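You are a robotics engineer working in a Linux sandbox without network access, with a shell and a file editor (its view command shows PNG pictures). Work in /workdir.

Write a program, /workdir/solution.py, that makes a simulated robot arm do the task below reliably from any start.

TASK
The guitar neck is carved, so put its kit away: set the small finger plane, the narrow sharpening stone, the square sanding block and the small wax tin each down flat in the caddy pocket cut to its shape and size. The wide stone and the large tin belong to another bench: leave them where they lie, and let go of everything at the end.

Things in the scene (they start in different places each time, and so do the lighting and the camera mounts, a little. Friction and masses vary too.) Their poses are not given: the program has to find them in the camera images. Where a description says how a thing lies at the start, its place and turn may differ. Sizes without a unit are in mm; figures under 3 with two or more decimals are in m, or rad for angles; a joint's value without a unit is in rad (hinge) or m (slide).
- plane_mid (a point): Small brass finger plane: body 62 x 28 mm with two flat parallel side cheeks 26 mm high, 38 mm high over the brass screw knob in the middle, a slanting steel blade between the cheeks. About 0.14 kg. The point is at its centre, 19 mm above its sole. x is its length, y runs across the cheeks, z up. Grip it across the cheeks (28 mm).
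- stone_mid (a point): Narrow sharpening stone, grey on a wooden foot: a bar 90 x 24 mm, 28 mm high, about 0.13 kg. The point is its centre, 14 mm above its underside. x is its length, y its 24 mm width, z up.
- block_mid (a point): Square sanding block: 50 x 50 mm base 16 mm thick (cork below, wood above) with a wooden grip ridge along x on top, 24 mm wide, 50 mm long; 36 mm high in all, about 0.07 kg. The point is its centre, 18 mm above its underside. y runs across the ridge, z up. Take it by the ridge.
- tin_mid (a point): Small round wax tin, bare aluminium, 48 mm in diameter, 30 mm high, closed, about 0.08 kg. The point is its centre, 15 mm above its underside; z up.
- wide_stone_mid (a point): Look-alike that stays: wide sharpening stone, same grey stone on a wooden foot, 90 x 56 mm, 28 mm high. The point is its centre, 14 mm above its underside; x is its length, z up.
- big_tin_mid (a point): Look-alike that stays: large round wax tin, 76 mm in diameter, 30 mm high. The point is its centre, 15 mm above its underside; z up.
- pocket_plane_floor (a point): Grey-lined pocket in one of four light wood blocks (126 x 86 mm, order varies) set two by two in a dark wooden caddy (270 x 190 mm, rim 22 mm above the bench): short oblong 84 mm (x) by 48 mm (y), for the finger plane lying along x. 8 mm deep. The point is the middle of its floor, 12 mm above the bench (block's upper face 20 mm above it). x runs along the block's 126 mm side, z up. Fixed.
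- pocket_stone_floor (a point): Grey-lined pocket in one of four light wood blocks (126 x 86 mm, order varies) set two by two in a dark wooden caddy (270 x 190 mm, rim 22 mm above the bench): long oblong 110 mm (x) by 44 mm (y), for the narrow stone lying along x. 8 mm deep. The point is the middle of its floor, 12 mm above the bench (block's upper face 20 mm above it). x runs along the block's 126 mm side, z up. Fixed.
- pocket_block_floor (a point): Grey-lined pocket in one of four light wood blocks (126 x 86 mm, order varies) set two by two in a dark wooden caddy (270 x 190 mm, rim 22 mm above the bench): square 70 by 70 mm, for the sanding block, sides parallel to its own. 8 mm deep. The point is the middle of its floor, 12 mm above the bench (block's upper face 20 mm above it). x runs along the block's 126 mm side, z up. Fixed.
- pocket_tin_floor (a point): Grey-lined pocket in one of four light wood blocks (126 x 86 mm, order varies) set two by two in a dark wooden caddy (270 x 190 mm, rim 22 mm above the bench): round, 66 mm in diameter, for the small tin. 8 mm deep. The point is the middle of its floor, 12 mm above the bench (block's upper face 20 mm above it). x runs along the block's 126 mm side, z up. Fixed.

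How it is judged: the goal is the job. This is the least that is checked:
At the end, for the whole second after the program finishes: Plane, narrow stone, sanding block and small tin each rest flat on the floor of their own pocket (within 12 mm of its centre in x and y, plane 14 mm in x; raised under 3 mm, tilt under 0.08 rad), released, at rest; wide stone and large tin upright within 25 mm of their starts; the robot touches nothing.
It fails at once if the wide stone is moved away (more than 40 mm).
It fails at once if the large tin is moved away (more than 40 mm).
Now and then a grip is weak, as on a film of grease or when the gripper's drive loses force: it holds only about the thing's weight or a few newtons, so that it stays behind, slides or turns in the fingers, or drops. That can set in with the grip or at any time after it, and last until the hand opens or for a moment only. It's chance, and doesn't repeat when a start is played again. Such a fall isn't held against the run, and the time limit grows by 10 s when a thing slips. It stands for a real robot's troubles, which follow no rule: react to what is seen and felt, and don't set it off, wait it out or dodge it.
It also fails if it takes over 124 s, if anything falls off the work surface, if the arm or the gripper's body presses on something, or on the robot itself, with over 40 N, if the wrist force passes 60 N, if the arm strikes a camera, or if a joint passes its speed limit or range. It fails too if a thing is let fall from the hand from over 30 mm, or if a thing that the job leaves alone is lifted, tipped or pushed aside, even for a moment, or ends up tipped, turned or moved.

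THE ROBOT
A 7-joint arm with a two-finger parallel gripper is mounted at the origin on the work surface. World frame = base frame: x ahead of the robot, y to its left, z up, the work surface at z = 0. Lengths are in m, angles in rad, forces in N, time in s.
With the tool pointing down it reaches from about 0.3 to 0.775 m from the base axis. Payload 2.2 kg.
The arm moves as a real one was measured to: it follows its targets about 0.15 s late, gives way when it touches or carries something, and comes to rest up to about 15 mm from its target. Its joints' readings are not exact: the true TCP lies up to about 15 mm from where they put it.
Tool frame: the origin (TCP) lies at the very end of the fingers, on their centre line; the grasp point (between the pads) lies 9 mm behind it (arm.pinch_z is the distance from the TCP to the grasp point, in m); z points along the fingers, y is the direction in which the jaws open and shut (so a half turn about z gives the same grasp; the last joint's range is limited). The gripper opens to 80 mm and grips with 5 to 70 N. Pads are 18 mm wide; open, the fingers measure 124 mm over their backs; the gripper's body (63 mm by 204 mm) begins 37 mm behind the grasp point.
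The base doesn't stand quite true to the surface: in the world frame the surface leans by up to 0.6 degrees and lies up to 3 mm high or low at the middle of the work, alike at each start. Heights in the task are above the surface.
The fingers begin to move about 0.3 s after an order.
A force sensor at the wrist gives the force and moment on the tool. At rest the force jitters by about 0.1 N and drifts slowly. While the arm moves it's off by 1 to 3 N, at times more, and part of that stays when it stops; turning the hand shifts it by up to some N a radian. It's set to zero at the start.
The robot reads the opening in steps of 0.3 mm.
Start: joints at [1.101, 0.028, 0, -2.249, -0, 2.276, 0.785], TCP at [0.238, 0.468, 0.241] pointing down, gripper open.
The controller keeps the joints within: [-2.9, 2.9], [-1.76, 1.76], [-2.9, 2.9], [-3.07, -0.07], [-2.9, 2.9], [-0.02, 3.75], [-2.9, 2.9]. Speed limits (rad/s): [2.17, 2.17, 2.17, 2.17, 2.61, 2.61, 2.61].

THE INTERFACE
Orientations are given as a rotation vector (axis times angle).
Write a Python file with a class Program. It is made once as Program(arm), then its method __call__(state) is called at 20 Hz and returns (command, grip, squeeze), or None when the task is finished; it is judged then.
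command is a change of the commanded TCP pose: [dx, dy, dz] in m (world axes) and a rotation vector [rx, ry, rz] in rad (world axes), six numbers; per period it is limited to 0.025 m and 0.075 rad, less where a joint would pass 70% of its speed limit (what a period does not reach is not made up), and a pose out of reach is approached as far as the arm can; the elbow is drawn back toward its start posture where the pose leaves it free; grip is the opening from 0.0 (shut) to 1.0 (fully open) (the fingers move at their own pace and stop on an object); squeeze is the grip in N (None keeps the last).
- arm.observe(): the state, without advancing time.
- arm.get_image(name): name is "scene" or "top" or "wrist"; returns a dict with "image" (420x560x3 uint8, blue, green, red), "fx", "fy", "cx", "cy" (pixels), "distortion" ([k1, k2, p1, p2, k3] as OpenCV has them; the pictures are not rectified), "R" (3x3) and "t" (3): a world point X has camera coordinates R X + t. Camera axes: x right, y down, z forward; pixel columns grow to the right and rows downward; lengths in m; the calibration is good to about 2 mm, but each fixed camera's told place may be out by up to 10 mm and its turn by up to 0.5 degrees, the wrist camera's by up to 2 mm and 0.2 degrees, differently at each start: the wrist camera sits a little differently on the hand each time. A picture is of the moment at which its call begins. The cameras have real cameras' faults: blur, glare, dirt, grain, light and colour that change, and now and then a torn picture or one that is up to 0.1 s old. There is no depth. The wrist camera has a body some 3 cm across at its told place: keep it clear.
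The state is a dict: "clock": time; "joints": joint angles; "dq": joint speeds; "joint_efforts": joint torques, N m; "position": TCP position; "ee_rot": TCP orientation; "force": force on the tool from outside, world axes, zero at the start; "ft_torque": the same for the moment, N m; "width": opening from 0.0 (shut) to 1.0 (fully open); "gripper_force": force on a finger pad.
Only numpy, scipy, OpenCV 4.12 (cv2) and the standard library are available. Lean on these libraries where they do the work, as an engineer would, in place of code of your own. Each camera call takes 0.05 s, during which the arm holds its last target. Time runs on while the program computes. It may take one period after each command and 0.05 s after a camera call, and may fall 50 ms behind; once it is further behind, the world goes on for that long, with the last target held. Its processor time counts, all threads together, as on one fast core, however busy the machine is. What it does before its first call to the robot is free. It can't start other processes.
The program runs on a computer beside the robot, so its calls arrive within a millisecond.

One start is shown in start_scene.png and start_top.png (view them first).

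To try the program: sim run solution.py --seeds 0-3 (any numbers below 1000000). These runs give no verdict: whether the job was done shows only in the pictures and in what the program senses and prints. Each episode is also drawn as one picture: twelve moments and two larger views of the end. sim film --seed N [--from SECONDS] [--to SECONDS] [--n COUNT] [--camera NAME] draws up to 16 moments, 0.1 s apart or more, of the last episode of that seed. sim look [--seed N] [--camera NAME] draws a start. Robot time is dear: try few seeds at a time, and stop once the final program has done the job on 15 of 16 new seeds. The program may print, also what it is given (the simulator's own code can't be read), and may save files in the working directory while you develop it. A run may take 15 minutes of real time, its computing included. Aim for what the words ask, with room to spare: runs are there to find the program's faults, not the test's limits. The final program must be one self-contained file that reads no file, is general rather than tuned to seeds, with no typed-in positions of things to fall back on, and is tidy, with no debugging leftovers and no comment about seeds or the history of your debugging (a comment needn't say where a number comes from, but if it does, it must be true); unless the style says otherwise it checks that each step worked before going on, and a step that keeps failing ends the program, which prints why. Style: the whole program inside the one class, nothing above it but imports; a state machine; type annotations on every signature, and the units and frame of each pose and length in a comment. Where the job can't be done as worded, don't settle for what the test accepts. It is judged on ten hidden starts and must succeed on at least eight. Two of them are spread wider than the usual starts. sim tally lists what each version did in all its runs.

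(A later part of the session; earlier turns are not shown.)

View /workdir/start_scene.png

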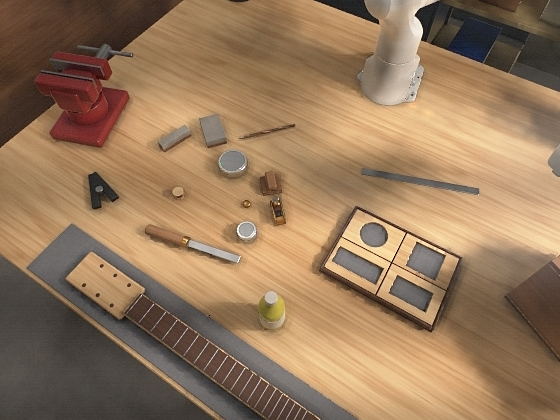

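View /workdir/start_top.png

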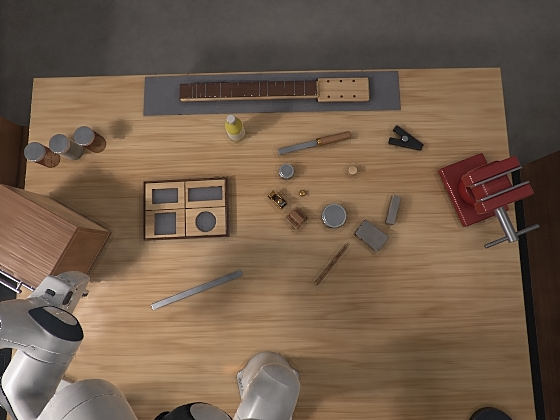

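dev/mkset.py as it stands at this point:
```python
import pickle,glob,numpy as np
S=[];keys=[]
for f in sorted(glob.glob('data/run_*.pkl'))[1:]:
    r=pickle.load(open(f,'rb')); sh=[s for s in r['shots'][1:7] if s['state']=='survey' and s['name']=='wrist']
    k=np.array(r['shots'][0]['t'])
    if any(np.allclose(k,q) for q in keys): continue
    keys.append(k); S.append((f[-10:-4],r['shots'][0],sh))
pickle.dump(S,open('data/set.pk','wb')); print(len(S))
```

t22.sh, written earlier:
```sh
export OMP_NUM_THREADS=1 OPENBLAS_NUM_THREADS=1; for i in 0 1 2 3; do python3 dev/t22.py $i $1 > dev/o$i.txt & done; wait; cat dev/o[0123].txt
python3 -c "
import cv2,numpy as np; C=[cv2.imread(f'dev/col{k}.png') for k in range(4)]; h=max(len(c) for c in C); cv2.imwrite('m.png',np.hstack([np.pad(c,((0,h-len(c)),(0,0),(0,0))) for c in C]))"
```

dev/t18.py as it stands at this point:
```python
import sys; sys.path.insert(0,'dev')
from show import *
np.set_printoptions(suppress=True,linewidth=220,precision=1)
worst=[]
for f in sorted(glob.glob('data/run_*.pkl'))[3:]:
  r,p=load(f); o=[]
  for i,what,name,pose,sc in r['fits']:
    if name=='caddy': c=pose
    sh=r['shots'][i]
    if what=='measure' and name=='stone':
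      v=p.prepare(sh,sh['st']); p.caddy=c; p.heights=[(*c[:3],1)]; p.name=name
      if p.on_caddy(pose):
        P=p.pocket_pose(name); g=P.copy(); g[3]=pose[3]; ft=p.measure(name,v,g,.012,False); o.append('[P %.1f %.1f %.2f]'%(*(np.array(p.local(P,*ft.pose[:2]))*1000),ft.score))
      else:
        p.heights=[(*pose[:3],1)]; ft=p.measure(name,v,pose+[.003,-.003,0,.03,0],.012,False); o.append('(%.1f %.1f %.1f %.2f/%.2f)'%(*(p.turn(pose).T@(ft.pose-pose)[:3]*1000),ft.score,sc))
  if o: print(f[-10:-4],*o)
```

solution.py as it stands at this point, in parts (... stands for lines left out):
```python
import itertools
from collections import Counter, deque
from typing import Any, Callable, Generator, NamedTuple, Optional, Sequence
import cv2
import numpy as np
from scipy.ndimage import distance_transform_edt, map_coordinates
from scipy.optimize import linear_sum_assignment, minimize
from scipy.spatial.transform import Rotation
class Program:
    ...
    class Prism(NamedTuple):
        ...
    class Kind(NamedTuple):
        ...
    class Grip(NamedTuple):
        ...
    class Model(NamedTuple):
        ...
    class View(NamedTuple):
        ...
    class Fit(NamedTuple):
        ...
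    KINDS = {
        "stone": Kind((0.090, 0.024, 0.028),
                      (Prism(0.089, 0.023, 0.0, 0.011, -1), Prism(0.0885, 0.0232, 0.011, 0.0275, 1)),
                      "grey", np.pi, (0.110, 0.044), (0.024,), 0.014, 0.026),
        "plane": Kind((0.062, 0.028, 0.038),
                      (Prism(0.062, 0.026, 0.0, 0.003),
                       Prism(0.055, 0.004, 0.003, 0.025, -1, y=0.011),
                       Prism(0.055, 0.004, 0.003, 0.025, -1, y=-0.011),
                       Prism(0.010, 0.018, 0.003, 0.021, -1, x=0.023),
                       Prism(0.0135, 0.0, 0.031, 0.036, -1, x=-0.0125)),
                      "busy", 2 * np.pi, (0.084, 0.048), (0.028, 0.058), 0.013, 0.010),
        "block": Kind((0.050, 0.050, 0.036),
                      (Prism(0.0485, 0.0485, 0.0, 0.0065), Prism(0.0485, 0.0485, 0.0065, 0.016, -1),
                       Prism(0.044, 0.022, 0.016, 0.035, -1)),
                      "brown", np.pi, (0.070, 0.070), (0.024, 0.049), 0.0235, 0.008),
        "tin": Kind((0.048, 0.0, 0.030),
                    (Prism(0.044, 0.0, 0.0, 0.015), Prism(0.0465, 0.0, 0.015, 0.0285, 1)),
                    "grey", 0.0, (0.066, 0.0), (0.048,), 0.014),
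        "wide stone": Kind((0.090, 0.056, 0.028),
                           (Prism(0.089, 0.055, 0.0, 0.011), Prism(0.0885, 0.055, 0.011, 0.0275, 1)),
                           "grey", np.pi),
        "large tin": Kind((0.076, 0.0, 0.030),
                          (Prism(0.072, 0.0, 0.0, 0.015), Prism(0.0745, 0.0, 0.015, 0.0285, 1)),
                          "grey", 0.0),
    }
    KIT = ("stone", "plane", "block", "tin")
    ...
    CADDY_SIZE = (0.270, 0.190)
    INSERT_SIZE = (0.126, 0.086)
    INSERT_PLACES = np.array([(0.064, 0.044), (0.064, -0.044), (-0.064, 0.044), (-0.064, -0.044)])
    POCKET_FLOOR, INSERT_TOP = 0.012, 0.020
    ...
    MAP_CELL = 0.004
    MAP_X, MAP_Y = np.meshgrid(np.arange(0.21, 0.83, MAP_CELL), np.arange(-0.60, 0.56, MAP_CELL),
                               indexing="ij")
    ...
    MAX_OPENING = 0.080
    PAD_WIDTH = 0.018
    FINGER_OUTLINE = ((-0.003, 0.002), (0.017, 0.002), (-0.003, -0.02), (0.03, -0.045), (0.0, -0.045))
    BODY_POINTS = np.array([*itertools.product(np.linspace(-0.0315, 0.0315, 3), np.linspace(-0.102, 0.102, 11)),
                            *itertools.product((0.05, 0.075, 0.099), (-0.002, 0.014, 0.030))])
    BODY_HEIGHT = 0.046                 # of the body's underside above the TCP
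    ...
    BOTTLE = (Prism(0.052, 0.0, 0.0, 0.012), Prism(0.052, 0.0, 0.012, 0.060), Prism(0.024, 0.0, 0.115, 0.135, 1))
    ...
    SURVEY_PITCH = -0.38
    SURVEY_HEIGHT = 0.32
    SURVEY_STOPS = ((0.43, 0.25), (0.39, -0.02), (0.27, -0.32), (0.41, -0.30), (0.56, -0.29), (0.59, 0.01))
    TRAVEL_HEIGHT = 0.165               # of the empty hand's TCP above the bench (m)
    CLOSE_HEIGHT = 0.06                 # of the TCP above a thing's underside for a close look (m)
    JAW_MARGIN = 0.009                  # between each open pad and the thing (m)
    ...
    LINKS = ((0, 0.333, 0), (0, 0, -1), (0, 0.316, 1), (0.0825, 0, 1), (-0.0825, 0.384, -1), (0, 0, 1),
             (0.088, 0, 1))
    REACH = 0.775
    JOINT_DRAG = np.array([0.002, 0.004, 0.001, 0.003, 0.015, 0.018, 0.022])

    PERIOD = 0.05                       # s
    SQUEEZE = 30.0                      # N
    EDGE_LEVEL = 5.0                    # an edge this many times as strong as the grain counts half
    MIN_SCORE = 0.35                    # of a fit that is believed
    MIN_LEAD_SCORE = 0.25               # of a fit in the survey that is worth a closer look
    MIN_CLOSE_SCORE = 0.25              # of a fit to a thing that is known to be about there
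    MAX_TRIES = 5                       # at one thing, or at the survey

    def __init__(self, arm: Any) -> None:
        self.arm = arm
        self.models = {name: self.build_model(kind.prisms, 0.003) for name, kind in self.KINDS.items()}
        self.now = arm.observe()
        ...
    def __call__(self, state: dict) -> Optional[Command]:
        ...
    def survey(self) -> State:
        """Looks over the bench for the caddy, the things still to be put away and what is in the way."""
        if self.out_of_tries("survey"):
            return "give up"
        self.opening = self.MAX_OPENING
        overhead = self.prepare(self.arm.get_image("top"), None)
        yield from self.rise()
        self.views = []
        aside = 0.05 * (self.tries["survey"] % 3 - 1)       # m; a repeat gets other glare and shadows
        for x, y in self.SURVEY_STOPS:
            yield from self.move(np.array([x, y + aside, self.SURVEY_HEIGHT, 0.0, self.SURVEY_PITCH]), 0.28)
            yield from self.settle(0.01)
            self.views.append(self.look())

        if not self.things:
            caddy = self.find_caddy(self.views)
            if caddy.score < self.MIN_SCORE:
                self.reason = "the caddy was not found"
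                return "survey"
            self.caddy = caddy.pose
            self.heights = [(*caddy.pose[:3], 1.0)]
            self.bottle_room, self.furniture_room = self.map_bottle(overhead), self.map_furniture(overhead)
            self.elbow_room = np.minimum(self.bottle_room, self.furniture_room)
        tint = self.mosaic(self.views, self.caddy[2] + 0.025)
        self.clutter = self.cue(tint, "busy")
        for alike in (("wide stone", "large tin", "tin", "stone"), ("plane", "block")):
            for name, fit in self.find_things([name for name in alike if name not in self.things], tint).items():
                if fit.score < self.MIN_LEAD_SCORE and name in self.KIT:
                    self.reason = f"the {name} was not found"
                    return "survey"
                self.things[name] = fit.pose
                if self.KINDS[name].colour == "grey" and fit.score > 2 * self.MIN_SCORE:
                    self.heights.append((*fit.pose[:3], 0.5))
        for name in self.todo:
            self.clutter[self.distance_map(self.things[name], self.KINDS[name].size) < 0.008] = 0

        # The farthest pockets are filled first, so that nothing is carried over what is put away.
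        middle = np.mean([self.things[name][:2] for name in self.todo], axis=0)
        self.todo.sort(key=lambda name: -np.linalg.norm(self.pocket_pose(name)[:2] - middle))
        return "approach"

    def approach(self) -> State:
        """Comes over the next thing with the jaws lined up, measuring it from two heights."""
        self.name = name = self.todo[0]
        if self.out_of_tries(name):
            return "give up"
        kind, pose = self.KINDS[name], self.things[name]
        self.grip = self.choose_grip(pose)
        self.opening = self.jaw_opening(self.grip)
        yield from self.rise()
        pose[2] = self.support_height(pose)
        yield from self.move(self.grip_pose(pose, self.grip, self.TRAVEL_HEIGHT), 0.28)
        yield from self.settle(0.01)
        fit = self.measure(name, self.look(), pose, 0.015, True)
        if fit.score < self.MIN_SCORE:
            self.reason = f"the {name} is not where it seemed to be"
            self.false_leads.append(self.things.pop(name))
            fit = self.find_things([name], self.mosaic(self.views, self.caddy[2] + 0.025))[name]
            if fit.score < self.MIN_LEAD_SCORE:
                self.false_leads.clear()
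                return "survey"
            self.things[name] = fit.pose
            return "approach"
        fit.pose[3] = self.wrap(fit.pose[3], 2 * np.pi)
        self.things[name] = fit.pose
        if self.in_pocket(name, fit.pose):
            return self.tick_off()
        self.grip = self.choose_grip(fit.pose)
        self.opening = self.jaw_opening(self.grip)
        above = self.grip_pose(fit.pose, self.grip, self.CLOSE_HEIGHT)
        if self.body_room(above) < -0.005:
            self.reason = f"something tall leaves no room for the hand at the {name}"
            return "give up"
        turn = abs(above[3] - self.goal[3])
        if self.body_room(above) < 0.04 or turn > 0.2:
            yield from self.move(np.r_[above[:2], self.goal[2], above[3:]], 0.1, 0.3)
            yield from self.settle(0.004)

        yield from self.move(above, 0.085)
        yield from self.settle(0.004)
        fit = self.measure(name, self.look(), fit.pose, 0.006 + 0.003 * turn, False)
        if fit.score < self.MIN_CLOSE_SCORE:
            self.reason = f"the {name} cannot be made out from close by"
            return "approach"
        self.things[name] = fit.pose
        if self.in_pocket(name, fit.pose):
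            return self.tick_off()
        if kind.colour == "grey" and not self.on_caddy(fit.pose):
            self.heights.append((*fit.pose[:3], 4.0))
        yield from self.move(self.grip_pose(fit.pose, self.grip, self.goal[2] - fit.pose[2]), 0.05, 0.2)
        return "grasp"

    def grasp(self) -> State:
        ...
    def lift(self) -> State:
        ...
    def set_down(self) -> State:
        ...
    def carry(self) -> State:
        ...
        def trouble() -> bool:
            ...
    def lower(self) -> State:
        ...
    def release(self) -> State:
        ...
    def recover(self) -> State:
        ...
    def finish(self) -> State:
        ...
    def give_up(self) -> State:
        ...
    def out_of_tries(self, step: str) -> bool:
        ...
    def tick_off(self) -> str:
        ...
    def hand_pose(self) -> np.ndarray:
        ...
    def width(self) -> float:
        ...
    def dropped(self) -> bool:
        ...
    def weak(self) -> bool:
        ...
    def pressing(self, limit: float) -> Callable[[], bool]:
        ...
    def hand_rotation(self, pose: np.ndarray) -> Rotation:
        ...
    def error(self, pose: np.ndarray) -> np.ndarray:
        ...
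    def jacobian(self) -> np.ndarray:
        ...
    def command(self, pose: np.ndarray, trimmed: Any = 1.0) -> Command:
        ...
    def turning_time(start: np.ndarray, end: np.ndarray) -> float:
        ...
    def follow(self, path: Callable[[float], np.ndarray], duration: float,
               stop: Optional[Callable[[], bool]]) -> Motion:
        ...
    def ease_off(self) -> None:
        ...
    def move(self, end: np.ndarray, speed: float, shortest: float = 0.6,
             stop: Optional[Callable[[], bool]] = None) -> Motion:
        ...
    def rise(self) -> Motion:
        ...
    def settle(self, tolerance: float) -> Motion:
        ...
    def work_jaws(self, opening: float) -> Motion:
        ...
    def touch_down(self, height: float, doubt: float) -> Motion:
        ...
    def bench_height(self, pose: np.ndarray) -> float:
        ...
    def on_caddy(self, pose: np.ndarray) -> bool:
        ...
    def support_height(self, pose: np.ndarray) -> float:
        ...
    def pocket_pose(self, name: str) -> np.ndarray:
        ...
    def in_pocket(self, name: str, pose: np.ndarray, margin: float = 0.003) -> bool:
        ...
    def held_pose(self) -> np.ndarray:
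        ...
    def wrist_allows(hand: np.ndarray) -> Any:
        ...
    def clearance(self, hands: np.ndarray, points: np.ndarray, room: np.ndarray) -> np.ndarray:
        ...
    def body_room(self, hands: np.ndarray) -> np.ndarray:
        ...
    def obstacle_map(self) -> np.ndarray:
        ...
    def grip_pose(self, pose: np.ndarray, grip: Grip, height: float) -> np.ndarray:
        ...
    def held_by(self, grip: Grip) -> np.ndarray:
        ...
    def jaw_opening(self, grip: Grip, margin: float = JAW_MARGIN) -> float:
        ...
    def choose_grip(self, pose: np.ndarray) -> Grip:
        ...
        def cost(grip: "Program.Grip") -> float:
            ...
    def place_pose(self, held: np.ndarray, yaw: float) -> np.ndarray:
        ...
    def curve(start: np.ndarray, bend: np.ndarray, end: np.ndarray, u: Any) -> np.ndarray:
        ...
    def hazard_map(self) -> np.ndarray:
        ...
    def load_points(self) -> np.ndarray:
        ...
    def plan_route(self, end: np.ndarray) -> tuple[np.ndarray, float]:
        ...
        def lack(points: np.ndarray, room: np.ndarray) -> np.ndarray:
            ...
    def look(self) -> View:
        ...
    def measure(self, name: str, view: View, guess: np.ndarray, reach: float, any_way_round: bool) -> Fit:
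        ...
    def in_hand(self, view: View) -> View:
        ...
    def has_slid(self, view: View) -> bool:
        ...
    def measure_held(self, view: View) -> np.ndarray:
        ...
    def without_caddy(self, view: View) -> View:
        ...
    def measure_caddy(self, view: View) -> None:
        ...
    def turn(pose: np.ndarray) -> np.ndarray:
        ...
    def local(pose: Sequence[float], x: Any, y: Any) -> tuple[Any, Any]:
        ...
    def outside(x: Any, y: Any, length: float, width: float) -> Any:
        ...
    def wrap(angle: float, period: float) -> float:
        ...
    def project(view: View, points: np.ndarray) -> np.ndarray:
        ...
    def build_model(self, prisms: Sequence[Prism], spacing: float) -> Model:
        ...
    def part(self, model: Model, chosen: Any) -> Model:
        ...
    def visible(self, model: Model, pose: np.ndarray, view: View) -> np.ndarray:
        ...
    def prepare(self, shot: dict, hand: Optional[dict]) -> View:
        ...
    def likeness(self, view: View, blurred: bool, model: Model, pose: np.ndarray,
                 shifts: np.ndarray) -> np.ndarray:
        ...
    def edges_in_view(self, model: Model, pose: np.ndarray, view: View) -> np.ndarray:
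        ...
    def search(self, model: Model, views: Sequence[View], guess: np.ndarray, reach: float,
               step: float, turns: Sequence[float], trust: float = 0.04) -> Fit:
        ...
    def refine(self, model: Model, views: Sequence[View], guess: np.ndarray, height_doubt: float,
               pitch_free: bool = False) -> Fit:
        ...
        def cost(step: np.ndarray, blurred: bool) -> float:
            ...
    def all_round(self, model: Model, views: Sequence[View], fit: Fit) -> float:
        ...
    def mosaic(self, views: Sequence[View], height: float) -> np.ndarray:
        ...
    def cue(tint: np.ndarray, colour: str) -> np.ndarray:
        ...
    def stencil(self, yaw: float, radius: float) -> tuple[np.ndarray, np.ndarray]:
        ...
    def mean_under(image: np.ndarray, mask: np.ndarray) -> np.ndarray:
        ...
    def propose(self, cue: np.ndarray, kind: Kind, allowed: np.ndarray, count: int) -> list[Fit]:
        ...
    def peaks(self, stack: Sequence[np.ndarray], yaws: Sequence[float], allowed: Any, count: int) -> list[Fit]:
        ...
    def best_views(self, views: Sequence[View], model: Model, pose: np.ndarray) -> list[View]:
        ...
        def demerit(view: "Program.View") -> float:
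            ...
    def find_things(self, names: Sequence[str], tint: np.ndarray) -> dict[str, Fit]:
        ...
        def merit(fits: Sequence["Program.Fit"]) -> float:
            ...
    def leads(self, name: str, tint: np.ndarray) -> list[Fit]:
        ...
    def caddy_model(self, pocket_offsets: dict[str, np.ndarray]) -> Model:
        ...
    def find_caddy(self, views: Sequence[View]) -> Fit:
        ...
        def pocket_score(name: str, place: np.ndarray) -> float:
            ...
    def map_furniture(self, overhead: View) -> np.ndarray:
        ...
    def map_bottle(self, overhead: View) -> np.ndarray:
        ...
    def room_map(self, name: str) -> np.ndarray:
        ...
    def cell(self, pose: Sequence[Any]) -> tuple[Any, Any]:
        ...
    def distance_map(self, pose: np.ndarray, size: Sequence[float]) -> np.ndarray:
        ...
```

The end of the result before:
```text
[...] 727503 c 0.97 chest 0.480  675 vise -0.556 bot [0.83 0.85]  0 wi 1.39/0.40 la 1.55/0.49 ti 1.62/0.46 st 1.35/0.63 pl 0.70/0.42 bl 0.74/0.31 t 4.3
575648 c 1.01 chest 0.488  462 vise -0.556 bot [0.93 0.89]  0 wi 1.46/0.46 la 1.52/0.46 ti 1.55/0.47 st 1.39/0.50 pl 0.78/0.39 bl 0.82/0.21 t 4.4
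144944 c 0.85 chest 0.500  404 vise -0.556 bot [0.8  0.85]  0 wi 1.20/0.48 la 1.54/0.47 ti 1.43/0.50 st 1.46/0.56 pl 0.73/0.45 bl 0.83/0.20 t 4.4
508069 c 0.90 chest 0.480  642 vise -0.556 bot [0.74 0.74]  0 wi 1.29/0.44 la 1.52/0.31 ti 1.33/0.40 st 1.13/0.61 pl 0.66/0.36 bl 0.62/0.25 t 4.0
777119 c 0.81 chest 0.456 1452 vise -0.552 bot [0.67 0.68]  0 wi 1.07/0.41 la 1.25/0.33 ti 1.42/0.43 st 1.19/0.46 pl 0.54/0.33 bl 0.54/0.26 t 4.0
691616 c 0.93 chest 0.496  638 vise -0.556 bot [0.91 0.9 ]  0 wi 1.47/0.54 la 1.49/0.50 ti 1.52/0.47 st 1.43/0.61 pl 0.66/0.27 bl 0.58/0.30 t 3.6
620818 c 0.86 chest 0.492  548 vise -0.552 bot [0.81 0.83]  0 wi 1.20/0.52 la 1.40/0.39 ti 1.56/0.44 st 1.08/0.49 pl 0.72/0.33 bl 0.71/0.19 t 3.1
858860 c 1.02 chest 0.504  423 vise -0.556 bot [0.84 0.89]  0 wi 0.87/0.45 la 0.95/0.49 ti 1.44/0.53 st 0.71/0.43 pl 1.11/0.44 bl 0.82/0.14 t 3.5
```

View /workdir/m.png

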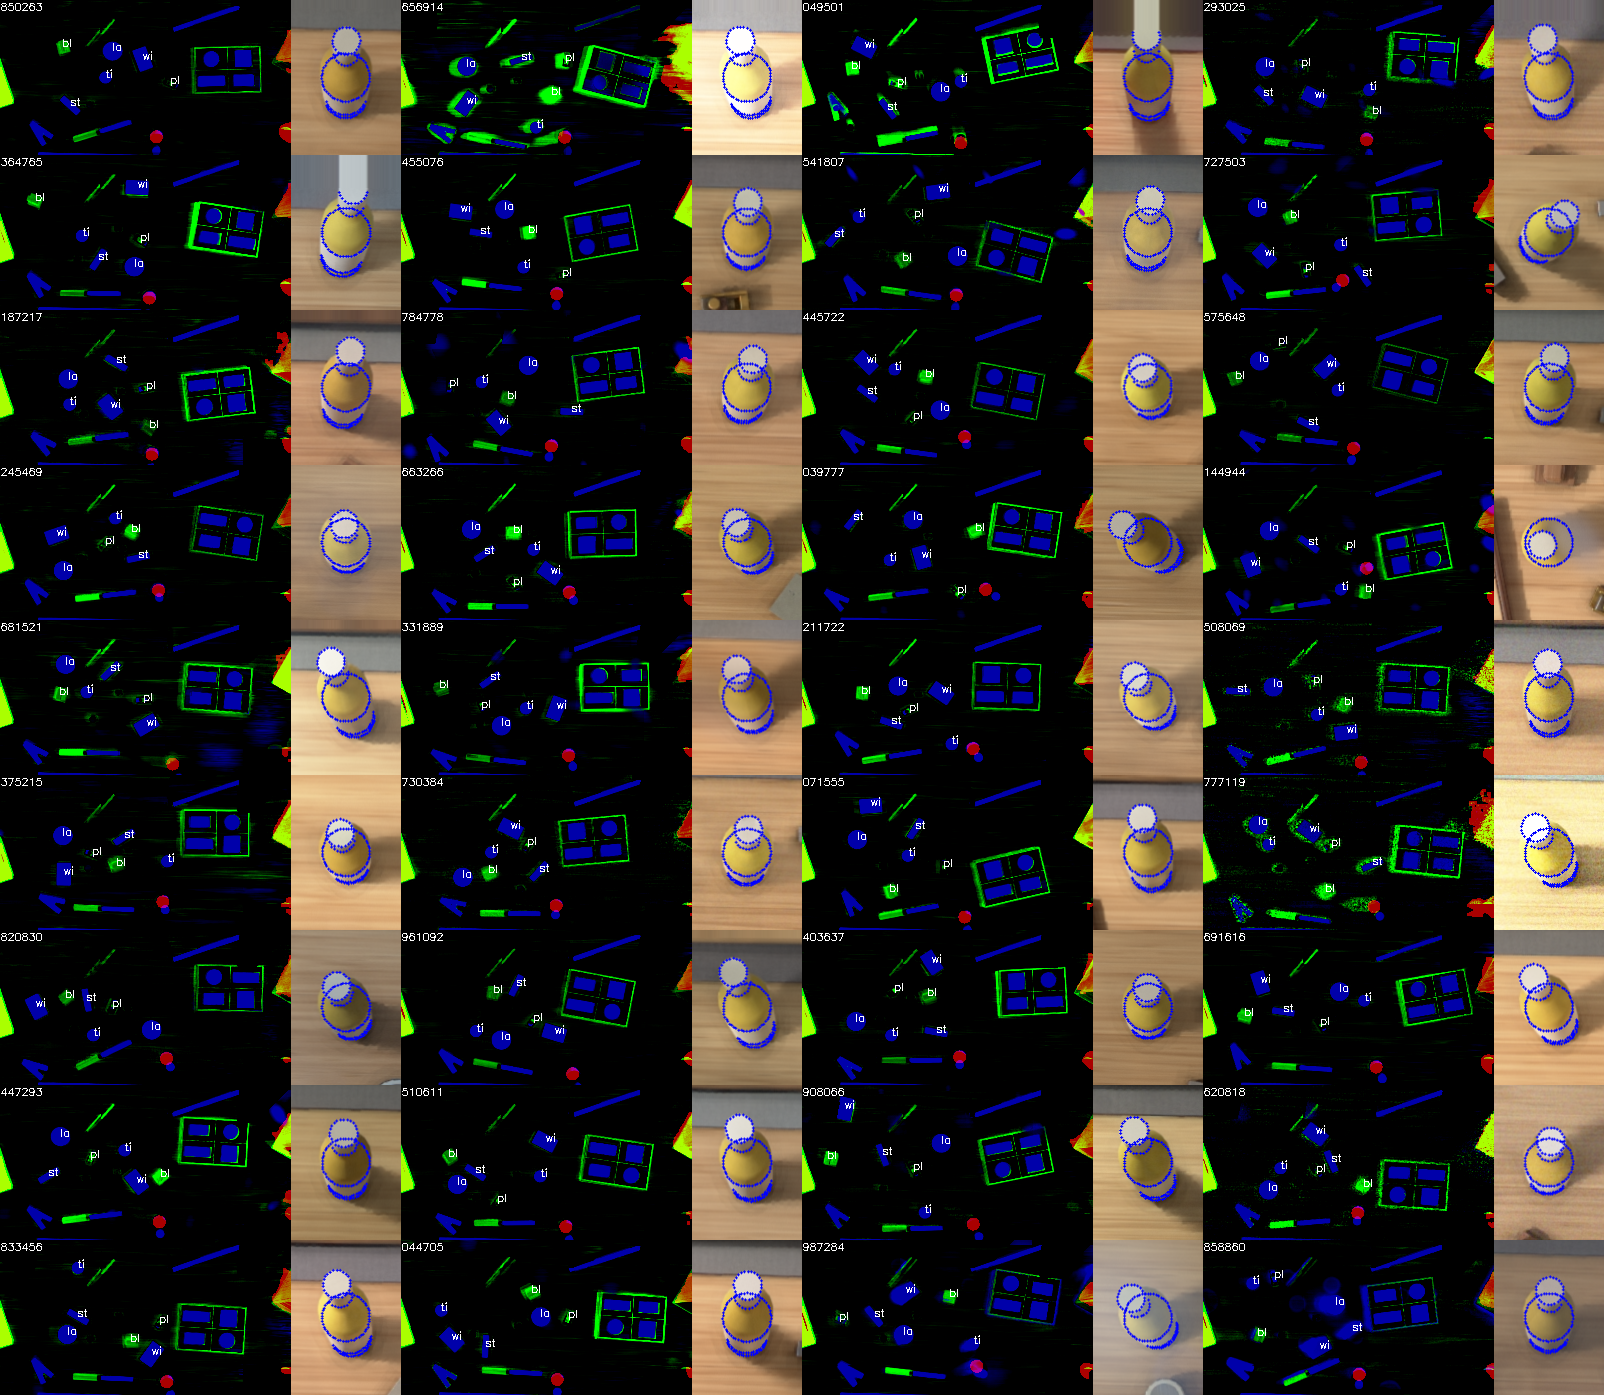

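```bash
cd /workdir && python3 - <<'E'
exec(open('dev/ed.py').read())
rep('''    MIN_LEAD_SCORE = 0.25               # of a fit in the survey that is worth a closer look
''','''    MIN_LEAD_SCORE = {"grey": 0.55, "brown": 0.25, "busy": 0.3}     # in the survey, to be worth a closer look
''')
rep('''                if fit.score < self.MIN_LEAD_SCORE and name in self.KIT:
''','''                colour = self.KINDS[name].colour
                if fit.score < self.MIN_LEAD_SCORE[colour] and name in self.KIT:
''')
rep('''if self.KINDS[name].colour == "grey" and fit.score > 2 * self.MIN_SCORE:''','''if colour == "grey" and fit.score > 2 * self.MIN_SCORE:''')
rep('''            if fit.score < self.MIN_LEAD_SCORE:
''','''            if fit.score < self.MIN_LEAD_SCORE[kind.colour]:
''')
rep('''        yield from self.move(above, 0.085)
''','''        if not (yield from self.move(above, 0.085, stop=self.pressing(8.0))):
            self.reason = f"the hand met something above the {name}"
            return "approach"
''')
save()
E
sed -i "s/if what=='measure' and name=='stone':/if what=='measure':/; s/sorted(glob.glob('data\/run_\*.pkl'))\[3:\]/sorted(glob.glob('data\/run_*.pkl'))[3::2]/" dev/t18.py; export OMP_NUM_THREADS=1 OPENBLAS_NUM_THREADS=1; python3 dev/t18.py | grep -oE '\([^)]*\)|\[[^]]*\]' | tr -d '()[]P' | awk '{split($NF,a,"/"); if (NF==4){n++; d+=a[1]-a[2]; if ($1*$1+$2*$2>9) print "bench",$0} else {m++; if ($1*$1+$2*$2>36) print "pocket",$0}} END{print n,m,d/n}'
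(cat solution.py dev/wrap.py; tail -7 dev/surv.py) > dev/s2.py; mv dev/s2.py dev/surv.py; sim run dev/surv.py --seeds 800-823 > dev/out.txt; grep -E "ran|data/|giv|Err" dev/out.txt | paste - - | awk '{print $2,$4,$6,$(NF-2),$(NF-3)}' | paste - - - -; python3 dev/mkset.py; bash dev/t22.sh 36
```

View /workdir/m.png

```text
pocket  -2.1 -5.8 0.77
pocket  -2.2 -5.7 0.77
bench 3.5 0.2 4.8 1.22/1.01
pocket  9.4 -6.6 0.36
pocket  9.5 -6.5 0.31
pocket  4.7 -6.5 0.40
pocket  3.8 -11.5 0.54
pocket  1.7 -9.8 0.49
pocket  5.8 -10.6 0.53
pocket  1.3 -10.2 0.51
pocket  4.9 -10.7 0.51
pocket  2.1 -6.3 0.22
pocket  1.2 -6.7 0.22
pocket  1.3 -6.7 0.22
pocket  -10.5 -16.4 0.20
pocket  -15.9 -23.8 0.24
pocket  -9.9 -17.8 0.19
88 58 0.0192045
800: (13.29 2.09 1, {'survey':	801: (14.56 3.36 1, {'survey':	802: (13.52 2.27 1, {'survey':	803: (13.61 2.36 1, {'survey':
804: (13.69 2.49 1, {'survey':	805: (14.79 3.54 1, {'survey':	806: (13.52 2.32 1, {'survey':	807: (12.82 1.57 1, {'survey':
808: (13.63 2.43 1, {'survey':	809: (14.17 2.92 1, {'survey':	810: (13.21 1.96 1, {'survey':	811: (14.01 2.76 1, {'survey':
812: (13.18 1.98 1, {'survey':	813: (13.73 2.48 1, {'survey':	814: (14.07 2.83 1, {'survey':	815: (13.38 2.13 1, {'survey':
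816: (14.32 3.08 1, {'survey':	817: (13.1 1.85 1, {'survey':	818: (13.25 1.95 1, {'survey':	819: (13.1 1.9 1, {'survey':
820: (13.4 2.2 1, {'survey':	821: (14.27 2.98 1, {'survey':	822: (13.54 2.29 1, {'survey':	823: (13.61 2.31 1, {'survey':
60
967771 c 0.89 chest 0.488  680 vise -0.556 bot [0.9  0.93]  0 wi 1.48/0.51 la 1.72/0.41 ti 1.52/0.45 st 1.39/0.68 pl 0.88/0.36 bl 1.01/0.15 t 5.3
458756 c 0.78 chest 0.460  875 vise -0.560 bot [0.91 0.93]  0 wi 1.37/0.41 la 1.55/0.41 ti 1.47/0.50 st 1.30/0.53 pl 0.66/0.39 bl 0.69/0.38 t 4.8
577774 c 0.97 chest 0.496  614 vise -0.556 bot [0.88 0.89]  0 wi 1.31/0.55 la 1.56/0.51 ti 1.53/0.47 st 1.36/0.61 pl 0.83/0.26 bl 0.79/0.16 t 3.8
688001 c 0.90 chest 0.492  656 vise -0.556 bot [0.86 0.86]  0 wi 0.99/0.48 la 1.52/0.41 ti 1.41/0.42 st 1.22/0.62 pl 0.81/0.29 bl 0.54/0.28 t 4.0
632141 c 0.99 chest 0.496  458 vise -0.556 bot [0.71 0.77]  0 wi 1.23/0.65 la 1.33/0.43 ti 1.34/0.54 st 1.03/0.58 pl 0.82/0.28 bl 0.48/0.28 t 3.6
573316 c 0.92 chest 0.492  645 vise -0.556 bot [0.92 0.92]  0 wi 1.45/0.68 la 1.54/0.47 ti 1.80/0.44 st 1.56/0.63 pl 0.70/0.26 bl 0.81/0.13 t 2.6
821264 c 0.93 chest 0.496  480 vise -0.556 bot [0.87 0.89]  0 wi 1.23/0.46 la 1.58/0.44 ti 1.48/0.51 st 1.33/0.57 pl 0.72/0.26 bl 0.97/0.27 t 3.0
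109720 c 0.95 chest 0.504  432 vise -0.556 bot [0.64 0.75]  0 wi 1.45/0.46 la 1.55/0.51 ti 1.57/0.43 st 1.52/0.50 pl 0.80/0.25 bl 0.84/0.18 t 3.9
338641 c 0.95 chest 0.392 1321 vise -0.556 bot [0.92 0.9 ]  0 wi 1.43/0.58 la 1.56/0.54 ti 1.54/0.47 st 1.38/0.50 pl 0.91/0.29 bl 0.73/0.16 t 3.7
671743 c 0.99 chest 0.484  770 vise -0.552 bot [0.8  0.81]  0 wi 1.38/0.52 la 1.61/0.41 ti 1.67/0.45 st 1.52/0.58 pl 0.81/0.45 bl 1.08/0.37 t 4.4
508901 c 0.85 chest 0.492  517 vise -0.552 bot [0.91 0.86]  0 wi 1.47/0.64 la 1.54/0.51 ti 1.36/0.47 st 1.47/0.43 pl 0.67/0.43 bl 0.74/0.48 t 4.6
880656 c 0.92 chest 0.500  568 vise -0.556 bot [0.79 0.83]  0 wi 1.33/0.55 la 1.50/0.50 ti 1.49/0.48 st 1.33/0.60 pl 0.75/0.55 bl 0.45/0.36 t 3.2
120318 c 0.97 chest 0.388 2314 vise -0.556 bot [0.89 0.88]  0 wi 1.37/0.48 la 1.57/0.41 ti 1.45/0.50 st 1.22/0.59 pl 0.73/0.38 bl 0.62/0.14 t 3.2
724404 c 0.87 chest 0.488  420 vise -0.556 bot [0.86 0.89]  0 wi 1.48/0.52 la 1.60/0.49 ti 1.36/0.46 st 1.43/0.49 pl 0.74/0.35 bl 0.35/0.26 t 3.2
893991 c 0.86 chest 0.492  658 vise -0.556 bot [0.92 0.89]  0 wi 1.54/0.51 la 1.51/0.39 ti 1.56/0.46 st 1.36/0.66 pl 0.72/0.48 bl 0.73/0.33 t 3.6
038265 c 1.02 chest 0.492  566 vise -0.556 bot [0.88 0.92]  0 wi 1.39/0.50 la 1.44/0.51 ti 1.54/0.50 st 1.36/0.59 pl 0.80/0.23 bl 0.91/0.16 t 3.0
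564469 c 1.00 chest 0.488  603 vise -0.552 bot [0.94 0.96]  0 wi 1.37/0.45 la 1.74/0.55 ti 1.58/0.51 st 1.37/0.55 pl 0.76/0.45 bl 1.05/0.38 t 3.3
537441 c 1.01 chest 0.488  633 vise -0.556 bot [0.89 0.92]  0 wi 1.21/0.53 la 1.50/0.47 ti 1.69/0.46 st 1.06/0.59 pl 0.74/0.24 bl 0.94/0.40 t 3.3
624407 c 1.05 chest 0.492  500 vise -0.552 bot [0.82 0.95]  0 wi 1.31/0.49 la 1.45/0.46 ti 1.55/0.45 st 1.22/0.61 pl 0.80/0.25 bl 0.74/0.32 t 2.9
294005 c 1.03 chest 0.476  684 vise -0.556 bot [0.86 0.88]  0 wi 1.44/0.48 la 1.52/0.50 ti 1.62/0.48 st 1.24/0.49 pl 0.69/0.35 bl 0.87/0.35 t 4.0
448198 c 1.01 chest 0.492  708 vise -0.556 bot [0.9  0.87]  0 wi 1.05/0.60 la 1.76/0.41 ti 1.50/0.54 st 0.96/0.43 pl 0.93/0.32 bl 0.74/0.14 t 3.6
860891 c 0.79 chest 0.492  214 vise -0.556 bot [0.86 0.79]  0 wi 1.35/0.51 la 1.44/0.48 ti 1.50/0.44 st 1.26/0.56 pl 0.67/0.25 bl 0.82/0.19 t 3.4
024504 c 0.91 chest 0.496  573 vise -0.556 bot [0.89 0.89]  0 wi 1.44/0.49 la 1.27/0.45 ti 1.52/0.44 st 1.21/0.53 pl 0.70/0.43 bl 0.99/0.29 t 3.1
967928 c 0.85 chest 0.492  581 vise -0.556 bot [0.91 0.83]  0 wi 1.29/0.38 la 1.61/0.48 ti 1.49/0.40 st 1.27/0.49 pl 0.75/0.27 bl 0.71/0.27 t 3.5
```

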